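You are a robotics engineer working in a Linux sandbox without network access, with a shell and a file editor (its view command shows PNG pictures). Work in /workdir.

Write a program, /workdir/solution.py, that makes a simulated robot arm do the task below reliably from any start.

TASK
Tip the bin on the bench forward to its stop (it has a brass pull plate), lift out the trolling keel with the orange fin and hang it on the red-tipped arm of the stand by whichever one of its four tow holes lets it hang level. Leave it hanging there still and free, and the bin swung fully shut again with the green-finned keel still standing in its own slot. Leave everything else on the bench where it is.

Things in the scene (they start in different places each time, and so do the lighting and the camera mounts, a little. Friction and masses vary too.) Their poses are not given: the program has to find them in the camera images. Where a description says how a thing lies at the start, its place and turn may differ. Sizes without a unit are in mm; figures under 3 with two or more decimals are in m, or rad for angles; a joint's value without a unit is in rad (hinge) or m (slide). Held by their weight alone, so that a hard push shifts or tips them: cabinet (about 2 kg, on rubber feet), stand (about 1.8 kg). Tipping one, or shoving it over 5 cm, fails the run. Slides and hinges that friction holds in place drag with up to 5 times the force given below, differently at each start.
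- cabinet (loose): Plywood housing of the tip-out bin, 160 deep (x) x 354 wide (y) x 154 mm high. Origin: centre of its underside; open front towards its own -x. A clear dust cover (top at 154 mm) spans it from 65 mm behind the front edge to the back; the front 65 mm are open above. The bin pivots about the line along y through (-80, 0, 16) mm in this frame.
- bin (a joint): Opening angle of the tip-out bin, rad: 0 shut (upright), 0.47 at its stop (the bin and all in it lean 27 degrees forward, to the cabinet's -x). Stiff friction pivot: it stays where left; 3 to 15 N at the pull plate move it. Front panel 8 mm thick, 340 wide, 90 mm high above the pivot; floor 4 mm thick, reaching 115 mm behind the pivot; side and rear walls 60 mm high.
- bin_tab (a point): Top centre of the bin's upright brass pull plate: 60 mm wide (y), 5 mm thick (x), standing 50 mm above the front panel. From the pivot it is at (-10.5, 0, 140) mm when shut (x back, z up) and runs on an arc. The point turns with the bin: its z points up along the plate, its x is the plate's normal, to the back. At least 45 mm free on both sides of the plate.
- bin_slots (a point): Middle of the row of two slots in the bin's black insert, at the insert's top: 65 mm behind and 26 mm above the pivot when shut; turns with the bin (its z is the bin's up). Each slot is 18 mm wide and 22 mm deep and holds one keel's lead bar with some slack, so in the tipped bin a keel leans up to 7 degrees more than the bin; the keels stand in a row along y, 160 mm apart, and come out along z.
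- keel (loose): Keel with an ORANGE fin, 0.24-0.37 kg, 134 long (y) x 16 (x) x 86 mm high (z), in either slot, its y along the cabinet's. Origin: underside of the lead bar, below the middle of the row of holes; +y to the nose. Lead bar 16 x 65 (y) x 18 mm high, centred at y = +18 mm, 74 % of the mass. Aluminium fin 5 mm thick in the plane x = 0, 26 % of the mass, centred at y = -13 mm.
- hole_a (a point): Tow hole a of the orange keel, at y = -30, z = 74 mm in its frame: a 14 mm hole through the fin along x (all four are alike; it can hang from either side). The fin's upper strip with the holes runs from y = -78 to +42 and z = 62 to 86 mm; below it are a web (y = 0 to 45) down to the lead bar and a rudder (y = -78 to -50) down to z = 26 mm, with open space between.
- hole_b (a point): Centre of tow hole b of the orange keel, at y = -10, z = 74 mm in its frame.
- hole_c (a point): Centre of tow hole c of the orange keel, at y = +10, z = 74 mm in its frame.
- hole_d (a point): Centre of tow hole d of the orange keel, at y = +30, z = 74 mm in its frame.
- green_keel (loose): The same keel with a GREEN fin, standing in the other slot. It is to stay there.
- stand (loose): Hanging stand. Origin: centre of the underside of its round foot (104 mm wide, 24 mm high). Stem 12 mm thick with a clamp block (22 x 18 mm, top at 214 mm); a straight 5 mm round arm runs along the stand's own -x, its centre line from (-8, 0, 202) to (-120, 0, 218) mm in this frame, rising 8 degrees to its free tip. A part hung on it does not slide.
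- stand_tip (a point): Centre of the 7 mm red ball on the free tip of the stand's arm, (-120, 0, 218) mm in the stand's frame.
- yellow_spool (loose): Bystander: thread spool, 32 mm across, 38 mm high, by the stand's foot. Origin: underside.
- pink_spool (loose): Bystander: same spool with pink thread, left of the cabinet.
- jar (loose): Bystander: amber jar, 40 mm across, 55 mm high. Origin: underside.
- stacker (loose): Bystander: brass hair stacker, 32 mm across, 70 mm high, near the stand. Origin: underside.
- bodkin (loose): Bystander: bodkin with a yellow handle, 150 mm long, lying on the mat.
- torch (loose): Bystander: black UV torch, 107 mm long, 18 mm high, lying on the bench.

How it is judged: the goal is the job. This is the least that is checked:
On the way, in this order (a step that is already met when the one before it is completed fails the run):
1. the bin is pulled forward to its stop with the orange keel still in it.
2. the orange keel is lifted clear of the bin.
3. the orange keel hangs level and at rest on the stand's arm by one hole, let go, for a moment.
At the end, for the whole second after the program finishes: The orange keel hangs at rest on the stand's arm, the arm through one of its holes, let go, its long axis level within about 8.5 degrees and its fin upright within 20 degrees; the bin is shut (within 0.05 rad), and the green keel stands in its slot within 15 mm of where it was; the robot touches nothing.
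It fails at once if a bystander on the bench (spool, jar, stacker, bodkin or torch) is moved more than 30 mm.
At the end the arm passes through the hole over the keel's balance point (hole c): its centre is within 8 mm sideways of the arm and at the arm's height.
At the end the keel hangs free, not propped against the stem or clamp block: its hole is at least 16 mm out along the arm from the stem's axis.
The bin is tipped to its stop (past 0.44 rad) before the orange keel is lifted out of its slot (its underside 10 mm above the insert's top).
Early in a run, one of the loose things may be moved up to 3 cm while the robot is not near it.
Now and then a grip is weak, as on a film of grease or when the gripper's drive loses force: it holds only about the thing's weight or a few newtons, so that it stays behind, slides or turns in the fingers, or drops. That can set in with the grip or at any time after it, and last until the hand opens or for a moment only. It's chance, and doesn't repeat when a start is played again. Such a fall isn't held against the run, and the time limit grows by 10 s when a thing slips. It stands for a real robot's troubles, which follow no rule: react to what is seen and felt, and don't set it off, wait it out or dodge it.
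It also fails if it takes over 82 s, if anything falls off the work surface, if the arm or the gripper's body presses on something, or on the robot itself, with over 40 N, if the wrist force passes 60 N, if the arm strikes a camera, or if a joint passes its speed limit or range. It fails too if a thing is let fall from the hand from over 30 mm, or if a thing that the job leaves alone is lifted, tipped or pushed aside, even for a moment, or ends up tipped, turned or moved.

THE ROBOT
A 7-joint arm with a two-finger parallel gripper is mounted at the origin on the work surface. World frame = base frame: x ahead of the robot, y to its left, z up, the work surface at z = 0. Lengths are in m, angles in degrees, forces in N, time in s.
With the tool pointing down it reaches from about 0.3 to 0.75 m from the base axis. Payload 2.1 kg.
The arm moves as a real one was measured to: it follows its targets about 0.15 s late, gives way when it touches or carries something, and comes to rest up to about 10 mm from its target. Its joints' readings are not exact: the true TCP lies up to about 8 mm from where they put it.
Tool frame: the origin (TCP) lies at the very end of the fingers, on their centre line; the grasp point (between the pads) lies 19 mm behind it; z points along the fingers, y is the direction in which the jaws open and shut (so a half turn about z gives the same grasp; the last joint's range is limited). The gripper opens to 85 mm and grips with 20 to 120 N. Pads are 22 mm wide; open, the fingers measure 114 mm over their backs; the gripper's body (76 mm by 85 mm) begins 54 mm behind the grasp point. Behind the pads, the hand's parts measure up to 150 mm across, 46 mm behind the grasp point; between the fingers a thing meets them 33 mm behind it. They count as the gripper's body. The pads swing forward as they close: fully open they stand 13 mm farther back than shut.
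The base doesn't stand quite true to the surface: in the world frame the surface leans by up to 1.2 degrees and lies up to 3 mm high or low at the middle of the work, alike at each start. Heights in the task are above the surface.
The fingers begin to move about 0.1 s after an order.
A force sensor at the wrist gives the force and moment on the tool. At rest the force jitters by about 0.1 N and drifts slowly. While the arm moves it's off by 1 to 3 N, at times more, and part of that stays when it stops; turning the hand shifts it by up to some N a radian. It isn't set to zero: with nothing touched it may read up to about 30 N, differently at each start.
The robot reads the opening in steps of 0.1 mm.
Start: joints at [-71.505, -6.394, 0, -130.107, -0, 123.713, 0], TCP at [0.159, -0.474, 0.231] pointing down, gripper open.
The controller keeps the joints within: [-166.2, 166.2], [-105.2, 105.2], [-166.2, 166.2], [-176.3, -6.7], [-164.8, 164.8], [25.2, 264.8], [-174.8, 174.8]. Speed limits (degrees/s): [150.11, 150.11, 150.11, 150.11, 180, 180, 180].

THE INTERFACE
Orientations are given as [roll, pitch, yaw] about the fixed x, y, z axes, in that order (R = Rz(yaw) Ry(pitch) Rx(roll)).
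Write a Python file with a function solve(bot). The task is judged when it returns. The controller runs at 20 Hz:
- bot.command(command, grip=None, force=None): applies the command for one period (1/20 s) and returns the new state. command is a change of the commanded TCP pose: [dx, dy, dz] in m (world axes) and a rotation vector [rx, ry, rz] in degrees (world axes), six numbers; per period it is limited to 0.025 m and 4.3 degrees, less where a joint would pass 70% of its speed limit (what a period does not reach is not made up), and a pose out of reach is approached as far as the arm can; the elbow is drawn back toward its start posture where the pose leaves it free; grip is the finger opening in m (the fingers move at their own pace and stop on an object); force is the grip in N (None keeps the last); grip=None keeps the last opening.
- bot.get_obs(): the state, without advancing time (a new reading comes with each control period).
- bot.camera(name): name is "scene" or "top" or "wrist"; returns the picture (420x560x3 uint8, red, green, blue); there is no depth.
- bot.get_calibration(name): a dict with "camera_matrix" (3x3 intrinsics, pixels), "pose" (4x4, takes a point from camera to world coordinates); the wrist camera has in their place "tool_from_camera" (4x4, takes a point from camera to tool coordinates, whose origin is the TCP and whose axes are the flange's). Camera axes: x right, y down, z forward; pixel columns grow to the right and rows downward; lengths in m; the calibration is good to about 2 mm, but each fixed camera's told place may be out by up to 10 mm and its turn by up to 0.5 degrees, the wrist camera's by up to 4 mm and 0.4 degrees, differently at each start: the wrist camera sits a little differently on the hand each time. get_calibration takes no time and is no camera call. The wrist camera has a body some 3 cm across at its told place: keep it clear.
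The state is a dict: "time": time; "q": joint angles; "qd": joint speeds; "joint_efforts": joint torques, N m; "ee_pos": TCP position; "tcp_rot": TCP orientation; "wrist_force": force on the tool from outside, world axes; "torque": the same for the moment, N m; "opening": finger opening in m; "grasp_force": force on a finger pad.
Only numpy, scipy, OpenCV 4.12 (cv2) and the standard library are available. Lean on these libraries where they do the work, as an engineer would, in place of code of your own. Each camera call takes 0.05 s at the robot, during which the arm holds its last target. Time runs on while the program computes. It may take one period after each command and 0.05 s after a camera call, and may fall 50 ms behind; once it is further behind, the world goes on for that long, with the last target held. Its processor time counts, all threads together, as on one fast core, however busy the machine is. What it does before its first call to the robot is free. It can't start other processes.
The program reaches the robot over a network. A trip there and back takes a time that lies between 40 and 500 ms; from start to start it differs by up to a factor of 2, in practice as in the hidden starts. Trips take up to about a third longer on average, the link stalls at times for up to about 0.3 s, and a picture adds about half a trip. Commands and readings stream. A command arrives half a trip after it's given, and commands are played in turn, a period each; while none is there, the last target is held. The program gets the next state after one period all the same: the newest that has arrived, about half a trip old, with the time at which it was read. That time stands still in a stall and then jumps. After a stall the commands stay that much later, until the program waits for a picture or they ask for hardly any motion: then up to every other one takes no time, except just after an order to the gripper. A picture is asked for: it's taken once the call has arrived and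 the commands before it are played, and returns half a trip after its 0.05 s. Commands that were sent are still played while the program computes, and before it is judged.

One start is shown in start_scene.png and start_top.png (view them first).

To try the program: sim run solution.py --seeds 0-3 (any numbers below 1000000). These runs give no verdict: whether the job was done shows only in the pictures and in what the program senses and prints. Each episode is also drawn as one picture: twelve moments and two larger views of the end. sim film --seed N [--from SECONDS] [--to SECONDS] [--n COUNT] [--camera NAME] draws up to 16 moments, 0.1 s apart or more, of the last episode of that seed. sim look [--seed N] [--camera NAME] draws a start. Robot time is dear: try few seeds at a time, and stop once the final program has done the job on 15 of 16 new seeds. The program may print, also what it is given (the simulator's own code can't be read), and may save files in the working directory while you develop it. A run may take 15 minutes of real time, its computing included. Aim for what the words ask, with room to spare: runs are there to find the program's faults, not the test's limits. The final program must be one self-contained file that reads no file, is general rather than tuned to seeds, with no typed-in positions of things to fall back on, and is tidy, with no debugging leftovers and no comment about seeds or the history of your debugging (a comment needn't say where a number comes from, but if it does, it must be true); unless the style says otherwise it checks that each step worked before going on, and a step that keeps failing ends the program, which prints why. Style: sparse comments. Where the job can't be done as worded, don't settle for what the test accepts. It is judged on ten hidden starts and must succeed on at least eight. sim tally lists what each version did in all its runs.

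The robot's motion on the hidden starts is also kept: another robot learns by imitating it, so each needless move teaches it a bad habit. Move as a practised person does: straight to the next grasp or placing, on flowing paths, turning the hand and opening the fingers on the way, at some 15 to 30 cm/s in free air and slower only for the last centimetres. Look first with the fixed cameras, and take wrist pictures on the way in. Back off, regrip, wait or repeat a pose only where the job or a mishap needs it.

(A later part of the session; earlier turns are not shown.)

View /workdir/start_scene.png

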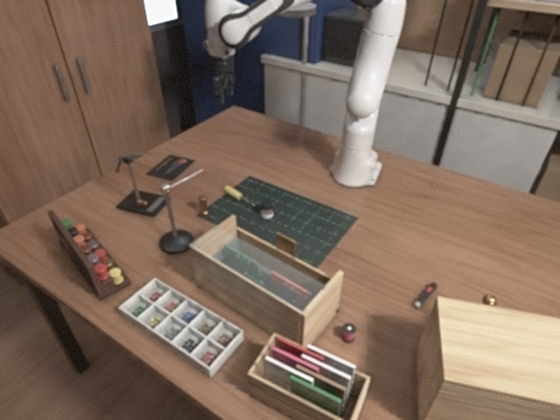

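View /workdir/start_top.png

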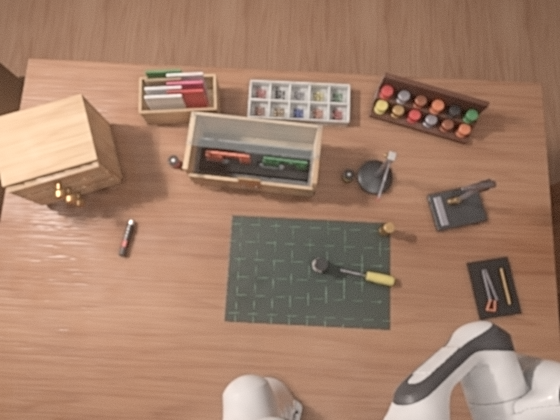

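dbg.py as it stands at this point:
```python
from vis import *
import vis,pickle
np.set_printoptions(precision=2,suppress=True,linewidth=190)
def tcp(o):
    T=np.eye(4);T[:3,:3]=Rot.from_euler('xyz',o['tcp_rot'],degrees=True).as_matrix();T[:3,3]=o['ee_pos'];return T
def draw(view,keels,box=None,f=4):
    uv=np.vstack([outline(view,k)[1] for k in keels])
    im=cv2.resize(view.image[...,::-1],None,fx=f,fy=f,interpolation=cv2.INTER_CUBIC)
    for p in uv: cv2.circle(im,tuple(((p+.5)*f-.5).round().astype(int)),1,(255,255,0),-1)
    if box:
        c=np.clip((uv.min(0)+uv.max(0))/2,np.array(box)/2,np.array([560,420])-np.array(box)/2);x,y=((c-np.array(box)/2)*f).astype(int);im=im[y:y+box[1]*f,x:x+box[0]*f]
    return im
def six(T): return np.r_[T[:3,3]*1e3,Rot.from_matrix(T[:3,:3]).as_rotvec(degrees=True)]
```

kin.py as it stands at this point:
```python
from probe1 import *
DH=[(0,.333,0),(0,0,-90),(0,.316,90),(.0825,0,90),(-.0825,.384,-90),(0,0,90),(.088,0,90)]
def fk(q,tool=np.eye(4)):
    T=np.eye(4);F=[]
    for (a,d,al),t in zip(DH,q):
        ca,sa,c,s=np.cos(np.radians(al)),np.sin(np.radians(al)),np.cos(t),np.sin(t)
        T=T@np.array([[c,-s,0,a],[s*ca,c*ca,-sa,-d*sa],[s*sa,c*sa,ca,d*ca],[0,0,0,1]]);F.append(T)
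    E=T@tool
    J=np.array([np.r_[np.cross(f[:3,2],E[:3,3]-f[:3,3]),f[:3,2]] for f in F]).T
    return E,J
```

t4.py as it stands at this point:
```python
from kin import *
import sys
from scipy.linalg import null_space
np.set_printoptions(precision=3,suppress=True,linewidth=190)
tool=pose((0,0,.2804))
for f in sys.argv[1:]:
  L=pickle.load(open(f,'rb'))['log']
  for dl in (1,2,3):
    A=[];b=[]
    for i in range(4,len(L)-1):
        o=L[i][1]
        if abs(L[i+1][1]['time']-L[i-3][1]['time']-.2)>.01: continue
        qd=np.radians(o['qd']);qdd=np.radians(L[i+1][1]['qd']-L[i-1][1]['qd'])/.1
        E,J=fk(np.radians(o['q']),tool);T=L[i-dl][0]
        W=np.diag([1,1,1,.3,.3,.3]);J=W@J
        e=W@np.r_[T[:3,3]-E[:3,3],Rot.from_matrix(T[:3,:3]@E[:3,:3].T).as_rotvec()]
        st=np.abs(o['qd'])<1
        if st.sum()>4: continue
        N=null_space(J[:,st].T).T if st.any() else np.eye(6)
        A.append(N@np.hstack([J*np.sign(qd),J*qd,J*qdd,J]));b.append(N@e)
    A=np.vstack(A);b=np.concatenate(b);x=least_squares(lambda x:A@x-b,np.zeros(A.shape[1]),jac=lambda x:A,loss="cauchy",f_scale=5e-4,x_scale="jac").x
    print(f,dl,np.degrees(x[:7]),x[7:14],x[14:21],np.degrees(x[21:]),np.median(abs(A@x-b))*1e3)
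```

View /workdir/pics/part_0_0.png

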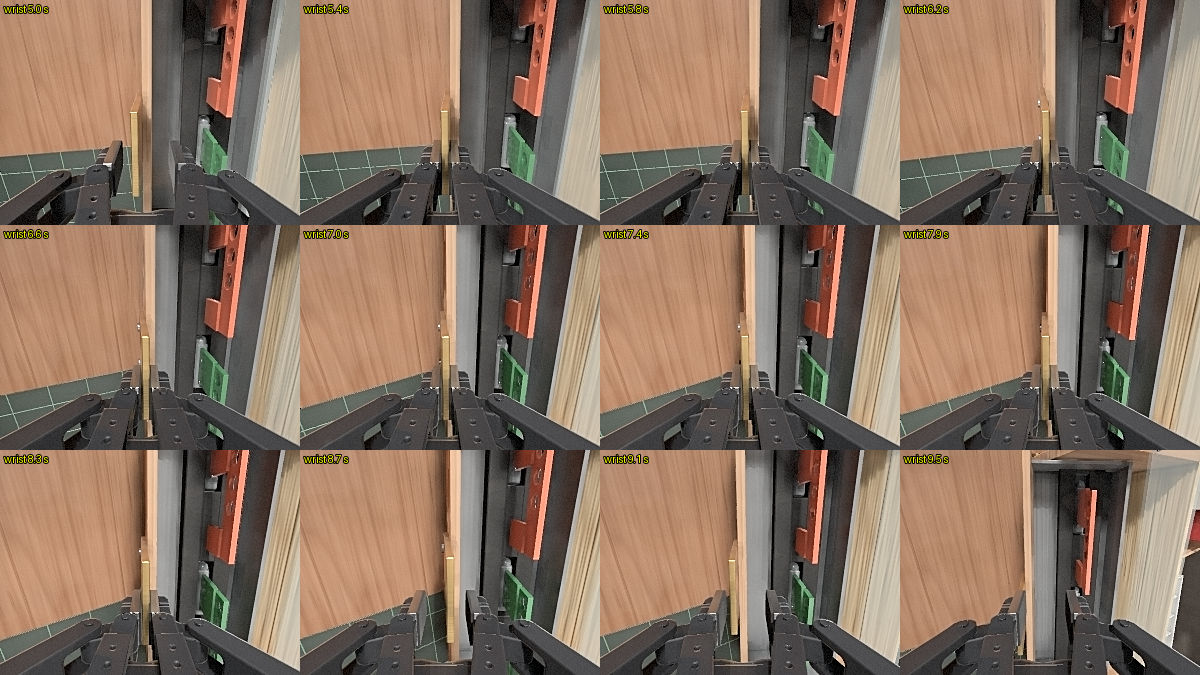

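```bash
cd /workdir; python3 - <<'E'
from dbg import *
np.set_printoptions(precision=0)
d=pickle.load(open('data/r0.pkl','rb'))
for c,g,o in d['log'][::6]: print(f"{o['time']:.1f}",o['q'],o['qd'])
E
sim film --seed 0 --from 6.6 --to 9 --n 12 --camera scene
```

View /workdir/pics/part_0_0.png

```text
0.3 [ -72.   -6.    0. -130.    0.  124.    0.] [-0. -0.  0.  0. -0.  0.  0.]
0.6 [ -71.   -7.    1. -131.    0.  124.    1.] [ 5. -5.  6. -7.  0. -0. 12.]
0.9 [ -68.  -12.    4. -135.    1.  121.    8.] [ 14. -33.  16. -23.   7. -11.  33.]
1.2 [ -63.  -24.   10. -143.    5.  118.   20.] [ 27. -39.  29. -23.  21. -15.  53.]
1.5 [ -52.  -33.   21. -147.   12.  114.   39.] [ 36. -21.  35.  -6.  25.  -6.  69.]
1.8 [ -43.  -35.   31. -146.   18.  114.   61.] [26.  7. 37. 18. 13.  0. 74.]
2.1 [ -38.  -26.   43. -138.   19.  118.   84.] [  6.  50.  44.  36. -15.  23.  81.]
2.4 [ -35.   -8.   53. -126.    6.  122.  108.] [ 16.  54.   1.  33. -44.   0.  54.]
2.7 [ -30.    2.   50. -120.   -1.  122.  116.] [ 18.  12. -17.   6.  -4.  -0.   6.]
3.0 [ -25.    3.   45. -119.   -1.  122.  117.] [ 17.  -0. -16.   0.   0.  -0.   1.]
3.3 [ -21.    3.   41. -119.   -1.  121.  117.] [ 14.  -1. -15.   1.  -0.  -3.  -0.]
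3.7 [ -16.    2.   36. -120.   -1.  121.  117.] [ 12.   0. -10.  -8.  -3.   0.   0.]
4.0 [ -12.    4.   33. -123.   -4.  124.  118.] [ 13.  14. -13.  -9. -11.  22.   7.]
4.3 [  -9.    9.   29. -125.   -6.  130.  120.] [ 12.  15. -14.  -4.  -8.  18.   5.]
4.6 [  -5.   11.   25. -125.   -7.  134.  121.] [10.  0. -9.  0. -0.  7.  0.]
4.9 [  -3.   11.   23. -125.   -7.  135.  121.] [ 8. -0. -8.  1.  0.  3.  0.]
5.2 [  -1.   11.   21. -125.   -7.  136.  121.] [ 7. -0. -7.  0.  0.  0. -0.]
5.5 [   2.   10.   19. -126.   -7.  135.  121.] [ 7. -0. -6.  0.  1.  0.  0.]
5.8 [   4.   10.   17. -126.   -7.  135.  121.] [ 7. -2. -6. -4.  0.  6.  0.]
6.1 [   6.    8.   15. -129.   -7.  140.  122.] [  8.  -9.  -6. -17. -12.  25.  13.]
6.4 [   9.    4.   13. -136.  -14.  149.  130.] [  9. -14.  -5. -29. -35.  34.  37.]
6.7 [  11.    1.   11. -144.  -30.  158.  146.] [  2.  -8.  -4. -22. -73.  29.  70.]
7.0 [  10.   -1.   11. -148.  -54.  164.  168.] [-27.  -2.  24.  -6. -63.  10.  61.]
7.3 [ -14.   -1.   34. -149.  -58.  166.  172.] [-103.   -1.  101.   -1.    0.    5.    0.]
7.6 [ -42.   -2.   62. -150.  -58.  168.  172.] [-70.  -9.  70.  -5.   2.  10.   0.]
7.9 [ -53.   -5.   74. -151.  -57.  170.  173.] [-15.  -9.  19.  -2.   5.   2.   2.]
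8.2 [ -56.   -7.   78. -152.  -56.  171.  173.] [-10.  -7.  11.  -1.   4.   5.  -0.]
8.5 [ -59.   -9.   80. -152.  -54.  171.  173.] [-3. -3.  4. -1.  4.  0.  0.]
8.8 [ -58.   -9.   80. -152.  -52.  172.  172.] [ 29.   0. -30.  -0.  17.   0. -20.]
9.1 [ -34.  -10.   59. -153.  -37.  170.  158.] [ 88.  -7. -66.   1.  63. -15. -48.]
9.4 [ -23.  -11.   54. -149.  -32.  163.  156.] [  7.   1.   3.  17.  -0. -22.   7.]
9.7 [ -22.  -10.   53. -147.  -32.  160.  157.] [  8.   4. -10.   1.   0.  -2.  -0.]
10.0 [ -18.   -9.   49. -147.  -32.  160.  157.] [ 16.   1. -16.   1.   2.  -2.  -0.]
10.5 [ -12.   -9.   43. -147.  -31.  159.  156.] [ 5.  1. -5.  0. -0. -1. -1.]
10.8 [ -11.   -5.   41. -142.  -33.  157.  156.] [  5.  32. -13.  33. -21. -16.   0.]
11.1 [  -7.    6.   36. -133.  -38.  153.  156.] [ 15.  24. -17.  16.  -5.  -3.   0.]
11.4 [  -2.    8.   32. -131.  -39.  153.  157.] [ 16.   0. -14.   2.  -5.  -1.   6.]
11.7 [   2.    8.   28. -131.  -40.  153.  158.] [ 12.  -3. -13.   0.  -2.  -0.   3.]
12.1 [   5.    6.   24. -131.  -40.  152.  158.] [ 7.  0. -9. -2.  0. -0.  1.]
12.4 [   8.    8.   20. -132.  -44.  153.  161.] [ 11.  14. -16.   0. -21.  10.  16.]
12.7 [  11.   14.   15. -129.  -49.  157.  165.] [ 11.  20. -16.  11. -11.   9.   8.]
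13.0 [  15.   17.   12. -127.  -50.  158.  166.] [ 9.  2. -8.  3.  0.  2. -0.]
13.3 [  17.   17.    9. -127.  -50.  159.  166.] [ 6.  0. -7. -0.  0.  2.  0.]
13.7 [  19.   17.    7. -127.  -48.  159.  165.] [ 3. -0. -2. -0.  3.  0. -2.]
14.0 [  20.   17.    6. -127.  -47.  160.  165.] [ 6. -0. -6.  0.  3.  0. -2.]
14.4 [  22.   17.    4. -127.  -46.  160.  164.] [ 5. -4. -5. -3.  0.  1. -0.]
14.7 [  24.   11.    3. -131.  -44.  159.  162.] [  4. -33.  -0. -15.  21. -10. -18.]
15.0 [  26.   -0.    3. -135.  -37.  153.  156.] [  8. -36.   2. -15.  27. -23. -20.]
15.3 [  27.   -8.    2. -140.  -30.  150.  150.] [ -2. -13. -12. -14.  17.  -0. -25.]
15.6 [  26.  -12.   -2. -144.  -25.  150.  140.] [ -5. -18. -18. -16.  20.  -0. -38.]
15.9 [  23.  -18.   -9. -149.  -20.  147.  128.] [-11. -21. -24. -13.  14. -17. -43.]
16.2 [  19.  -23.  -16. -151.  -16.  142.  115.] [-17. -14. -25.  -1.   8. -21. -45.]
16.5 [  13.  -26.  -23. -150.  -14.  136.  102.] [-19.  -1. -21.  13.   5. -20. -42.]
16.8 [   9.  -25.  -28. -146.  -13.  131.   92.] [-17.  10. -17.  14.   4. -16. -36.]
17.1 [   4.  -20.  -32. -140.  -11.  126.   81.] [-15.  20.  -7.  22.   9. -13. -29.]
17.4 [  -0.  -14.  -33. -134.   -8.  123.   74.] [-13.  17.   0.  17.   8.  -8. -19.]
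17.7 [  -4.  -10.  -32. -131.   -6.  122.   70.] [-9. 10.  7.  2.  7. -0. -8.]
18.0 [  -6.   -7.  -29. -131.   -4.  124.   69.] [-10.   7.  10.  -0.   3.   6.  -1.]
18.3 [  -9.   -6.  -26. -131.   -4.  125.   69.] [-10.  -0.   9.   0.   1.   3.  -1.]
18.8 [ -13.   -6.  -22. -131.   -4.  125.   69.] [-6. -2.  7. -1.  0. -0. -0.]
19.1 [ -15.   -7.  -21. -131.   -3.  126.   68.] [-5.  0.  7.  1.  5.  3. -2.]
19.4 [ -16.   -4.  -19. -130.   -1.  127.   68.] [-6. 17.  6. 10.  6.  4. -3.]
19.7 [ -18.   -1.  -17. -127.   -0.  127.   67.] [-6.  6.  5.  4.  1.  0. -1.]
20.0 [ -20.   -0.  -16. -127.   -0.  127.   67.] [-5.  0.  5.  0.  0.  0. -0.]
20.3 [ -22.   -0.  -14. -127.   -0.  127.   67.] [-5. -0.  5. -0.  0.  0.  0.]
20.7 [ -23.   -0.  -12. -127.   -0.  127.   67.] [-3.  0.  3.  0.  0.  0. -0.]
21.0 [ -24.   -0.  -11. -127.    0.  127.   67.] [-0.  0.  7.  4.  2. -8.  0.]
21.3 [ -24.    1.  -10. -124.    0.  125.   67.] [-4.  6.  3.  7.  0. -2.  0.]
21.6 [ -26.    3.   -9. -123.    0.  125.   67.] [-4.  2.  2.  3.  0. -0.  0.]
21.9 [ -26.    3.   -8. -123.    0.  125.   67.] [-2.  0.  3.  0. -0. -0.  0.]
22.3 [ -27.    3.   -7. -123.    0.  125.   67.] [-2. -0.  2.  0.  0. -0.  0.]
22.6 [ -28.    3.   -7. -122.    0.  125.   67.] [-2.  1.  2.  0. -0. -0. -0.]
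22.9 [ -28.    3.   -6. -122.    0.  125.   67.] [-2.  1.  2.  1. -0.  1. -0.]
23.2 [ -29.    3.   -6. -122.    0.  125.   67.] [-2.  0.  2.  0. -0.  1.  0.]
23.6 [ -29.    3.   -5. -122.    0.  125.   67.] [-1.  0.  1.  0.  0.  0.  0.]
23.9 [ -30.    3.   -5. -122.    0.  125.   67.] [-1. -0.  1. -0.  0.  1.  0.]
24.2 [ -30.    4.   -4. -121.    0.  125.   67.] [-1.  4.  2.  4. -0.  0. -0.]
24.5 [ -30.    6.   -4. -120.    0.  125.   68.] [-0.  7.  2.  8.  0. -0.  4.]
24.8 [ -30.    8.   -3. -117.    0.  125.   68.] [ 0.  7.  1.  8. -0.  0.  1.]
25.1 [ -30.    9.   -3. -115.    0.  125.   69.] [-0.  5.  1.  6. -0.  0.  0.]
25.4 [ -30.   11.   -3. -114.    0.  125.   69.] [-0.  2.  1.  3.  0. -0.  0.]
25.8 [ -30.   11.   -2. -113.    0.  125.   69.] [-0.  1.  0.  0. -0.  0. -0.]
26.1 [ -30.   11.   -2. -113.    0.  125.   69.] [-0.  0.  0. -0.  0. -0. -0.]
26.4 [ -30.   11.   -2. -114.    0.  125.   69.] [-0.  0.  0. -0.  0. -0.  0.]
26.7 [ -31.   11.   -2. -114.    0.  125.   69.] [-1. -0.  0. -0.  0.  0. -0.]
26.9 [ -31.   11.   -2. -114.    0.  125.   69.] [-0.  0.  0.  0.  0.  0.  0.]
27.3 [ -31.   10.   -2. -112.    0.  123.   69.] [ -0.  -4.  -0.   7.   0. -11.   0.]
27.6 [ -31.    7.   -2. -108.    0.  116.   69.] [ -0. -11.   0.  12.   0. -22.   0.]
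27.9 [ -31.    6.   -2. -107.    0.  113.   69.] [ 0.  0.  1. -0.  0. -3. -0.]
28.2 [ -31.    6.   -2. -107.    0.  113.   69.] [-0.  2.  0. -2. -0. -0.  0.]
29.0 [ -31.    8.   -1. -108.    0.  114.   69.] [ 0.  0.  3. -5. -0. 16.  2.]
29.3 [ -31.    6.    0. -112.    0.  118.   70.] [  4. -17.   8. -25.   0.  14.   9.]
29.6 [ -28.   -1.    3. -122.    1.  124.   74.] [ 11. -28.  10. -41.   3.  24.  15.]
29.9 [ -24.  -10.    7. -135.    2.  132.   79.] [ 16. -29.  15. -43.   7.  29.  22.]
30.1 [ -20.  -17.   11. -145.    4.  140.   86.] [ 21. -25.  20. -37.   6.  30.  30.]
30.5 [ -15.  -23.   15. -153.    5.  146.   93.] [ 2. -6.  2. -8.  2. 11.  6.]
30.8 [ -10.  -24.   23. -157.    5.  153.  104.] [ 16.  -5.  35. -13.  -0.  23.  47.]
31.1 [  -9.  -25.   33. -159.    4.  159.  117.] [  0.  -0.  31.  -2. -13.  13.  41.]
31.4 [ -10.  -25.   41. -160.   -1.  161.  127.] [ -8.   0.  21.  -0. -15.   6.  28.]
31.7 [ -17.  -23.   49. -159.   -8.  165.  136.] [-50.  16.  42.   3. -40.  22.  34.]
32.0 [ -42.  -17.   70. -157.  -21.  172.  147.] [-103.   12.   92.   13.  -30.   20.   26.]
32.3 [ -63.  -16.   90. -154.  -24.  176.  149.] [-38.  -0.  35.   7.  -0.   5.  -0.]
32.6 [ -70.  -16.   95. -152.  -24.  177.  149.] [-9.  5.  6.  2.  0.  0. -0.]
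32.9 [ -70.  -14.   94. -153.  -24.  177.  148.] [ 17.   7. -19.  -3.   0.  -0.  -5.]
33.2 [ -66.  -12.   91. -154.  -24.  177.  147.] [ 2.  2. -3. -1.  0. -0. -6.]
33.5 [ -62.  -11.   86. -154.  -24.  174.  145.] [ 18.   7. -20.   3.   2. -13.  -8.]
33.8 [ -58.   -7.   81. -150.  -23.  166.  142.] [  4.  22.  -8.  19.   0. -36. -11.]
34.1 [ -54.    2.   76. -143.  -25.  154.  139.] [ 26.  35. -32.  29.   0. -44. -16.]
34.4 [ -46.   11.   67. -134.  -24.  141.  135.] [ 28.  26. -30.  30.   6. -36. -14.]
34.7 [ -37.   18.   58. -125.  -23.  132.  131.] [ 27.  15. -26.  23.   7. -24.  -9.]
35.0 [ -31.   19.   52. -120.  -19.  126.  128.] [ 19.   0. -19.   9.  11. -10.  -9.]
35.3 [ -26.   18.   47. -119.  -17.  125.  126.] [ 15.  -4. -16.  -0.   7.   0.  -4.]
35.6 [ -22.   16.   43. -120.  -15.  127.  125.] [ 14. -11. -15. -13.   6.  17.  -2.]
35.9 [ -18.   14.   38. -123.  -13.  131.  125.] [ 13.  -4. -14.  -2.   7.   4.  -4.]
36.2 [ -14.   14.   34. -123.  -11.  133.  124.] [  9.  -2. -10.   1.   9.  -0.  -5.]
36.5 [ -12.   11.   32. -122.   -6.  132.  121.] [  7. -21.  -6.  12.  21. -20. -12.]
36.8 [  -9.    4.   29. -118.   -1.  125.  118.] [  9. -16. -10.   3.   8. -16.  -6.]
37.1 [  -6.    2.   26. -118.   -1.  123.  117.] [  9.  -4.  -9.  -0.   0. -11.  -4.]
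picture: /workdir/pics/part_1_0.png
```

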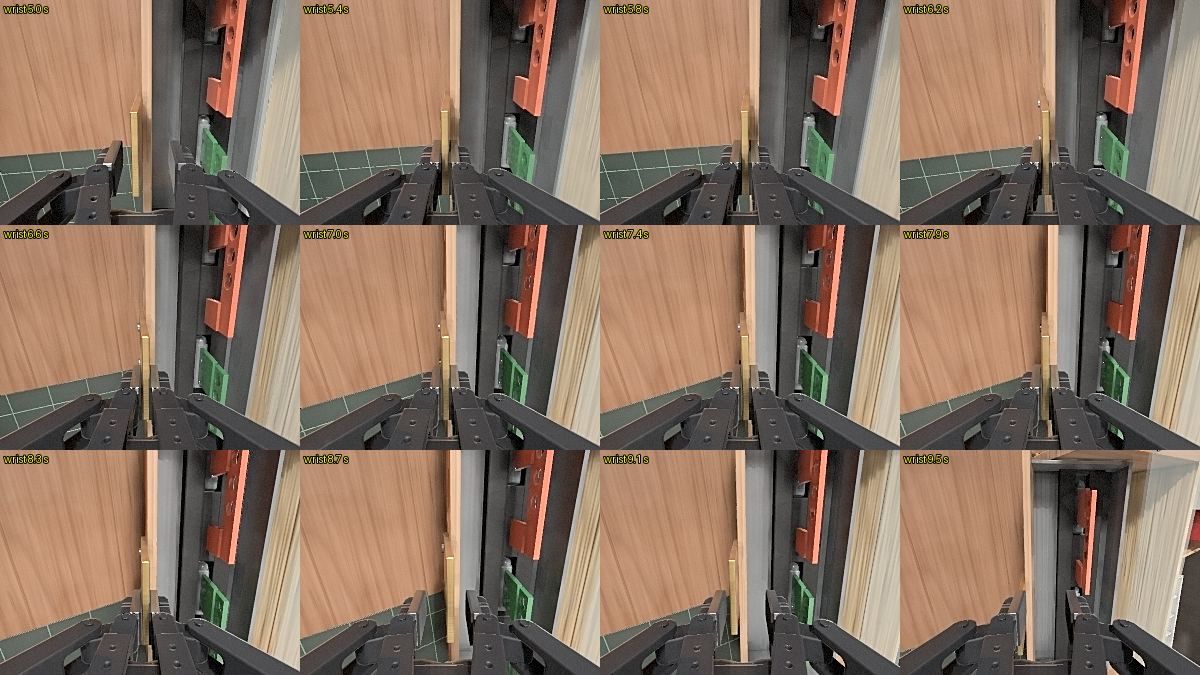

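```bash
cd /workdir; cat > t6.py <<'E'
exec(open('part1.py').read());exec(open('part2.py').read())
from kin import fk
np.set_printoptions(precision=0,suppress=True,linewidth=190)
tool=pose((0,0,.2804))
def ik(T):
    idx=[0,1,3,4,5,6]
    def f(x):
        q=np.zeros(7);q[idx]=x;return between(fk(q,tool)[0],T)*LEVER
    r=least_squares(f,np.radians([15,10,-130,0,135,110]));return np.degrees(r.x),r.cost
for cx,cy,yaw in((.53,.21,-14),(.53,.03,14),(.61,.18,-6),(.71,.21,-14),(.71,.03,14)):
    C=pose((cx,cy,0),(0,0,np.radians(yaw)));B=bin_frame(C,STOP)
    print(cx,cy,yaw,'plate',ik(pose(apply(B,[-.01,0,.12]),(0,0,np.radians(yaw)))@pose((0,0,0),(0,-.2,0))@HAND)[0])
    for roll in(0,.12,.25):
      for side in(1,):
        R=lambda *p:B@pose(np.array(p)*MM,(roll,0,0))@HAND
        print('   ',roll,side,ik(R(25,side*80-25,160))[0],ik(R(65,side*80,62))[0],ik(R(65,side*80,105))[0])
E
python3 t6.py
cat > t4.py <<'E'
from kin import *
import sys
from scipy.linalg import null_space
np.set_printoptions(precision=3,suppress=True,linewidth=190)
tool=pose((0,0,.2804))
d=pickle.load(open('data/r0.pkl','rb'));C=tcp(d['pics'][0][2]);L=[]
for c,g,o in d['log']:
    C=C.copy();C[:3,3]+=c[:3];C[:3,:3]=Rot.from_rotvec(c[3:],degrees=True).as_matrix()@C[:3,:3];L.append((C,o))
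    if o['time']>5.2:break
Ls=[L]+[pickle.load(open(f'data/p{i}.pkl','rb'))['log'] for i in(0,1)]
for dl in (1,2):
    A=[];b=[]
    for L in Ls:
      for i in range(4,len(L)-1):
        o=L[i][1]
        if abs(L[i+1][1]['time']-L[i-3][1]['time']-.2)>.01: continue
        qd=np.radians(o['qd']);qdd=np.radians(L[i+1][1]['qd']-L[i-1][1]['qd'])/.1
        E,J=fk(np.radians(o['q']),tool);T=L[i-dl][0]
        W=np.diag([1,1,1,.3,.3,.3]);J=W@J
        e=W@np.r_[T[:3,3]-E[:3,3],Rot.from_matrix(T[:3,:3]@E[:3,:3].T).as_rotvec()]
        st=np.abs(o['qd'])<1
        if st.sum()>4: continue
        N=null_space(J[:,st].T).T if st.any() else np.eye(6)
        A.append(N@np.hstack([J*np.sign(qd),J*qd,J*qdd]));b.append(N@e)
    A=np.vstack(A);b=np.concatenate(b);x=least_squares(lambda x:A@x-b,np.zeros(A.shape[1]),jac=lambda x:A,loss="soft_l1",f_scale=5e-4,x_scale="jac").x
    print(dl,np.degrees(x[:7]),x[7:14],x[14:],np.median(abs(A@x-b))*1e3)
E
python3 t4.py
```

```text
0.53 0.21 -14 plate [  34.   -5. -151.  -18.  152.  154.]
    0 1 [  41.   -6. -145.  -44.  147.  181.] [  34.   13. -133.  -53.  155.  184.] [  37.    6. -135.  -47.  151.  180.]
    0.12 1 [  37.   -8. -150.  -47.  158.  181.] [  30.   12. -136.  -60.  165.  188.] [  33.    5. -139.  -51.  162.  181.]
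    0.25 1 [  32.   -9. -153.  -52.  169.  182.] [  25.   12. -136.  -75.  175.  199.] [  28.    5. -142.  -59.  173.  186.]
0.53 0.03 14 plate [  -1.  -19. -166.    8.  159.   68.]
    0 1 [   9.  -33. -177.   14.  170.   72.] [   3.   -1. -162.  -34.  189.  113.] [  15.  -13. -168.   15.  181.   76.]
    0.12 1 [   9.  -32. -174.   38.  165.   48.] [  20.   -1. -154.   84.  176.   11.] [  18.  -13. -162.   57.  174.   36.]
    0.25 1 [   3.  -30. -170.   51.  155.   32.] [  13.   -2. -153.   81.  165.    8.] [  12.  -13. -160.   66.  163.   23.]
0.61 0.18 -6 plate [  24.    1. -145.  -13.  155.  131.]
    0 1 [  29.   -3. -143.  -43.  158.  163.] [  25.   17. -128.  -51.  162.  168.] [  27.   10. -132.  -45.  159.  163.]
    0.12 1 [  25.   -4. -147.  -39.  168.  156.] [  21.   17. -131.  -50.  172.  164.] [  24.   10. -136.  -41.  170.  157.]
    0.25 1 [  24.   -4. -152.  -19.  179.  135.] [  19.   18. -135.  -38.  184.  150.] [  23.   10. -141.  -19.  180.  135.]
0.71 0.21 -14 plate [  25.   17. -120.  -13.  146.  139.]
    0 1 [  30.   16. -118.  -37.  149.  163.] [  27.   33. -102.  -37.  151.  161.] [  28.   28. -105.  -35.  148.  160.]
    0.12 1 [  27.   14. -123.  -35.  159.  160.] [  24.   32. -107.  -34.  161.  157.] [  26.   26. -110.  -32.  159.  156.]
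    0.25 1 [  25.   13. -128.  -28.  170.  151.] [  22.   31. -111.  -25.  172.  147.] [  24.   25. -115.  -23.  169.  146.]
0.71 0.03 14 plate [  -1.    9. -133.    7.  153.   69.]
    0 1 [   7.   -0. -145.   21.  171.   63.] [  11.   19. -130.   22.  176.   65.] [  10.   12. -134.   16.  173.   70.]
    0.12 1 [   6.    0. -141.   41.  164.   43.] [  11.   20. -126.   48.  169.   39.] [   9.   12. -131.   41.  166.   45.]
    0.25 1 [   2.    2. -138.   51.  154.   31.] [   7.   20. -123.   58.  159.   28.] [   6.   13. -128.   53.  158.   33.]
1 [0.187 0.324 0.053 0.037 0.967 0.837 1.081] [0.125 0.174 0.123 0.169 0.135 0.193 0.153] [0.006 0.016 0.006 0.013 0.006 0.012 0.007] 1.8738964970084135
2 [ 0.177  0.234  0.055 -0.005  0.93   0.836  1.069] [0.077 0.134 0.074 0.125 0.092 0.145 0.104] [0.003 0.011 0.003 0.008 0.002 0.007 0.002] 1.8569138796487596
```

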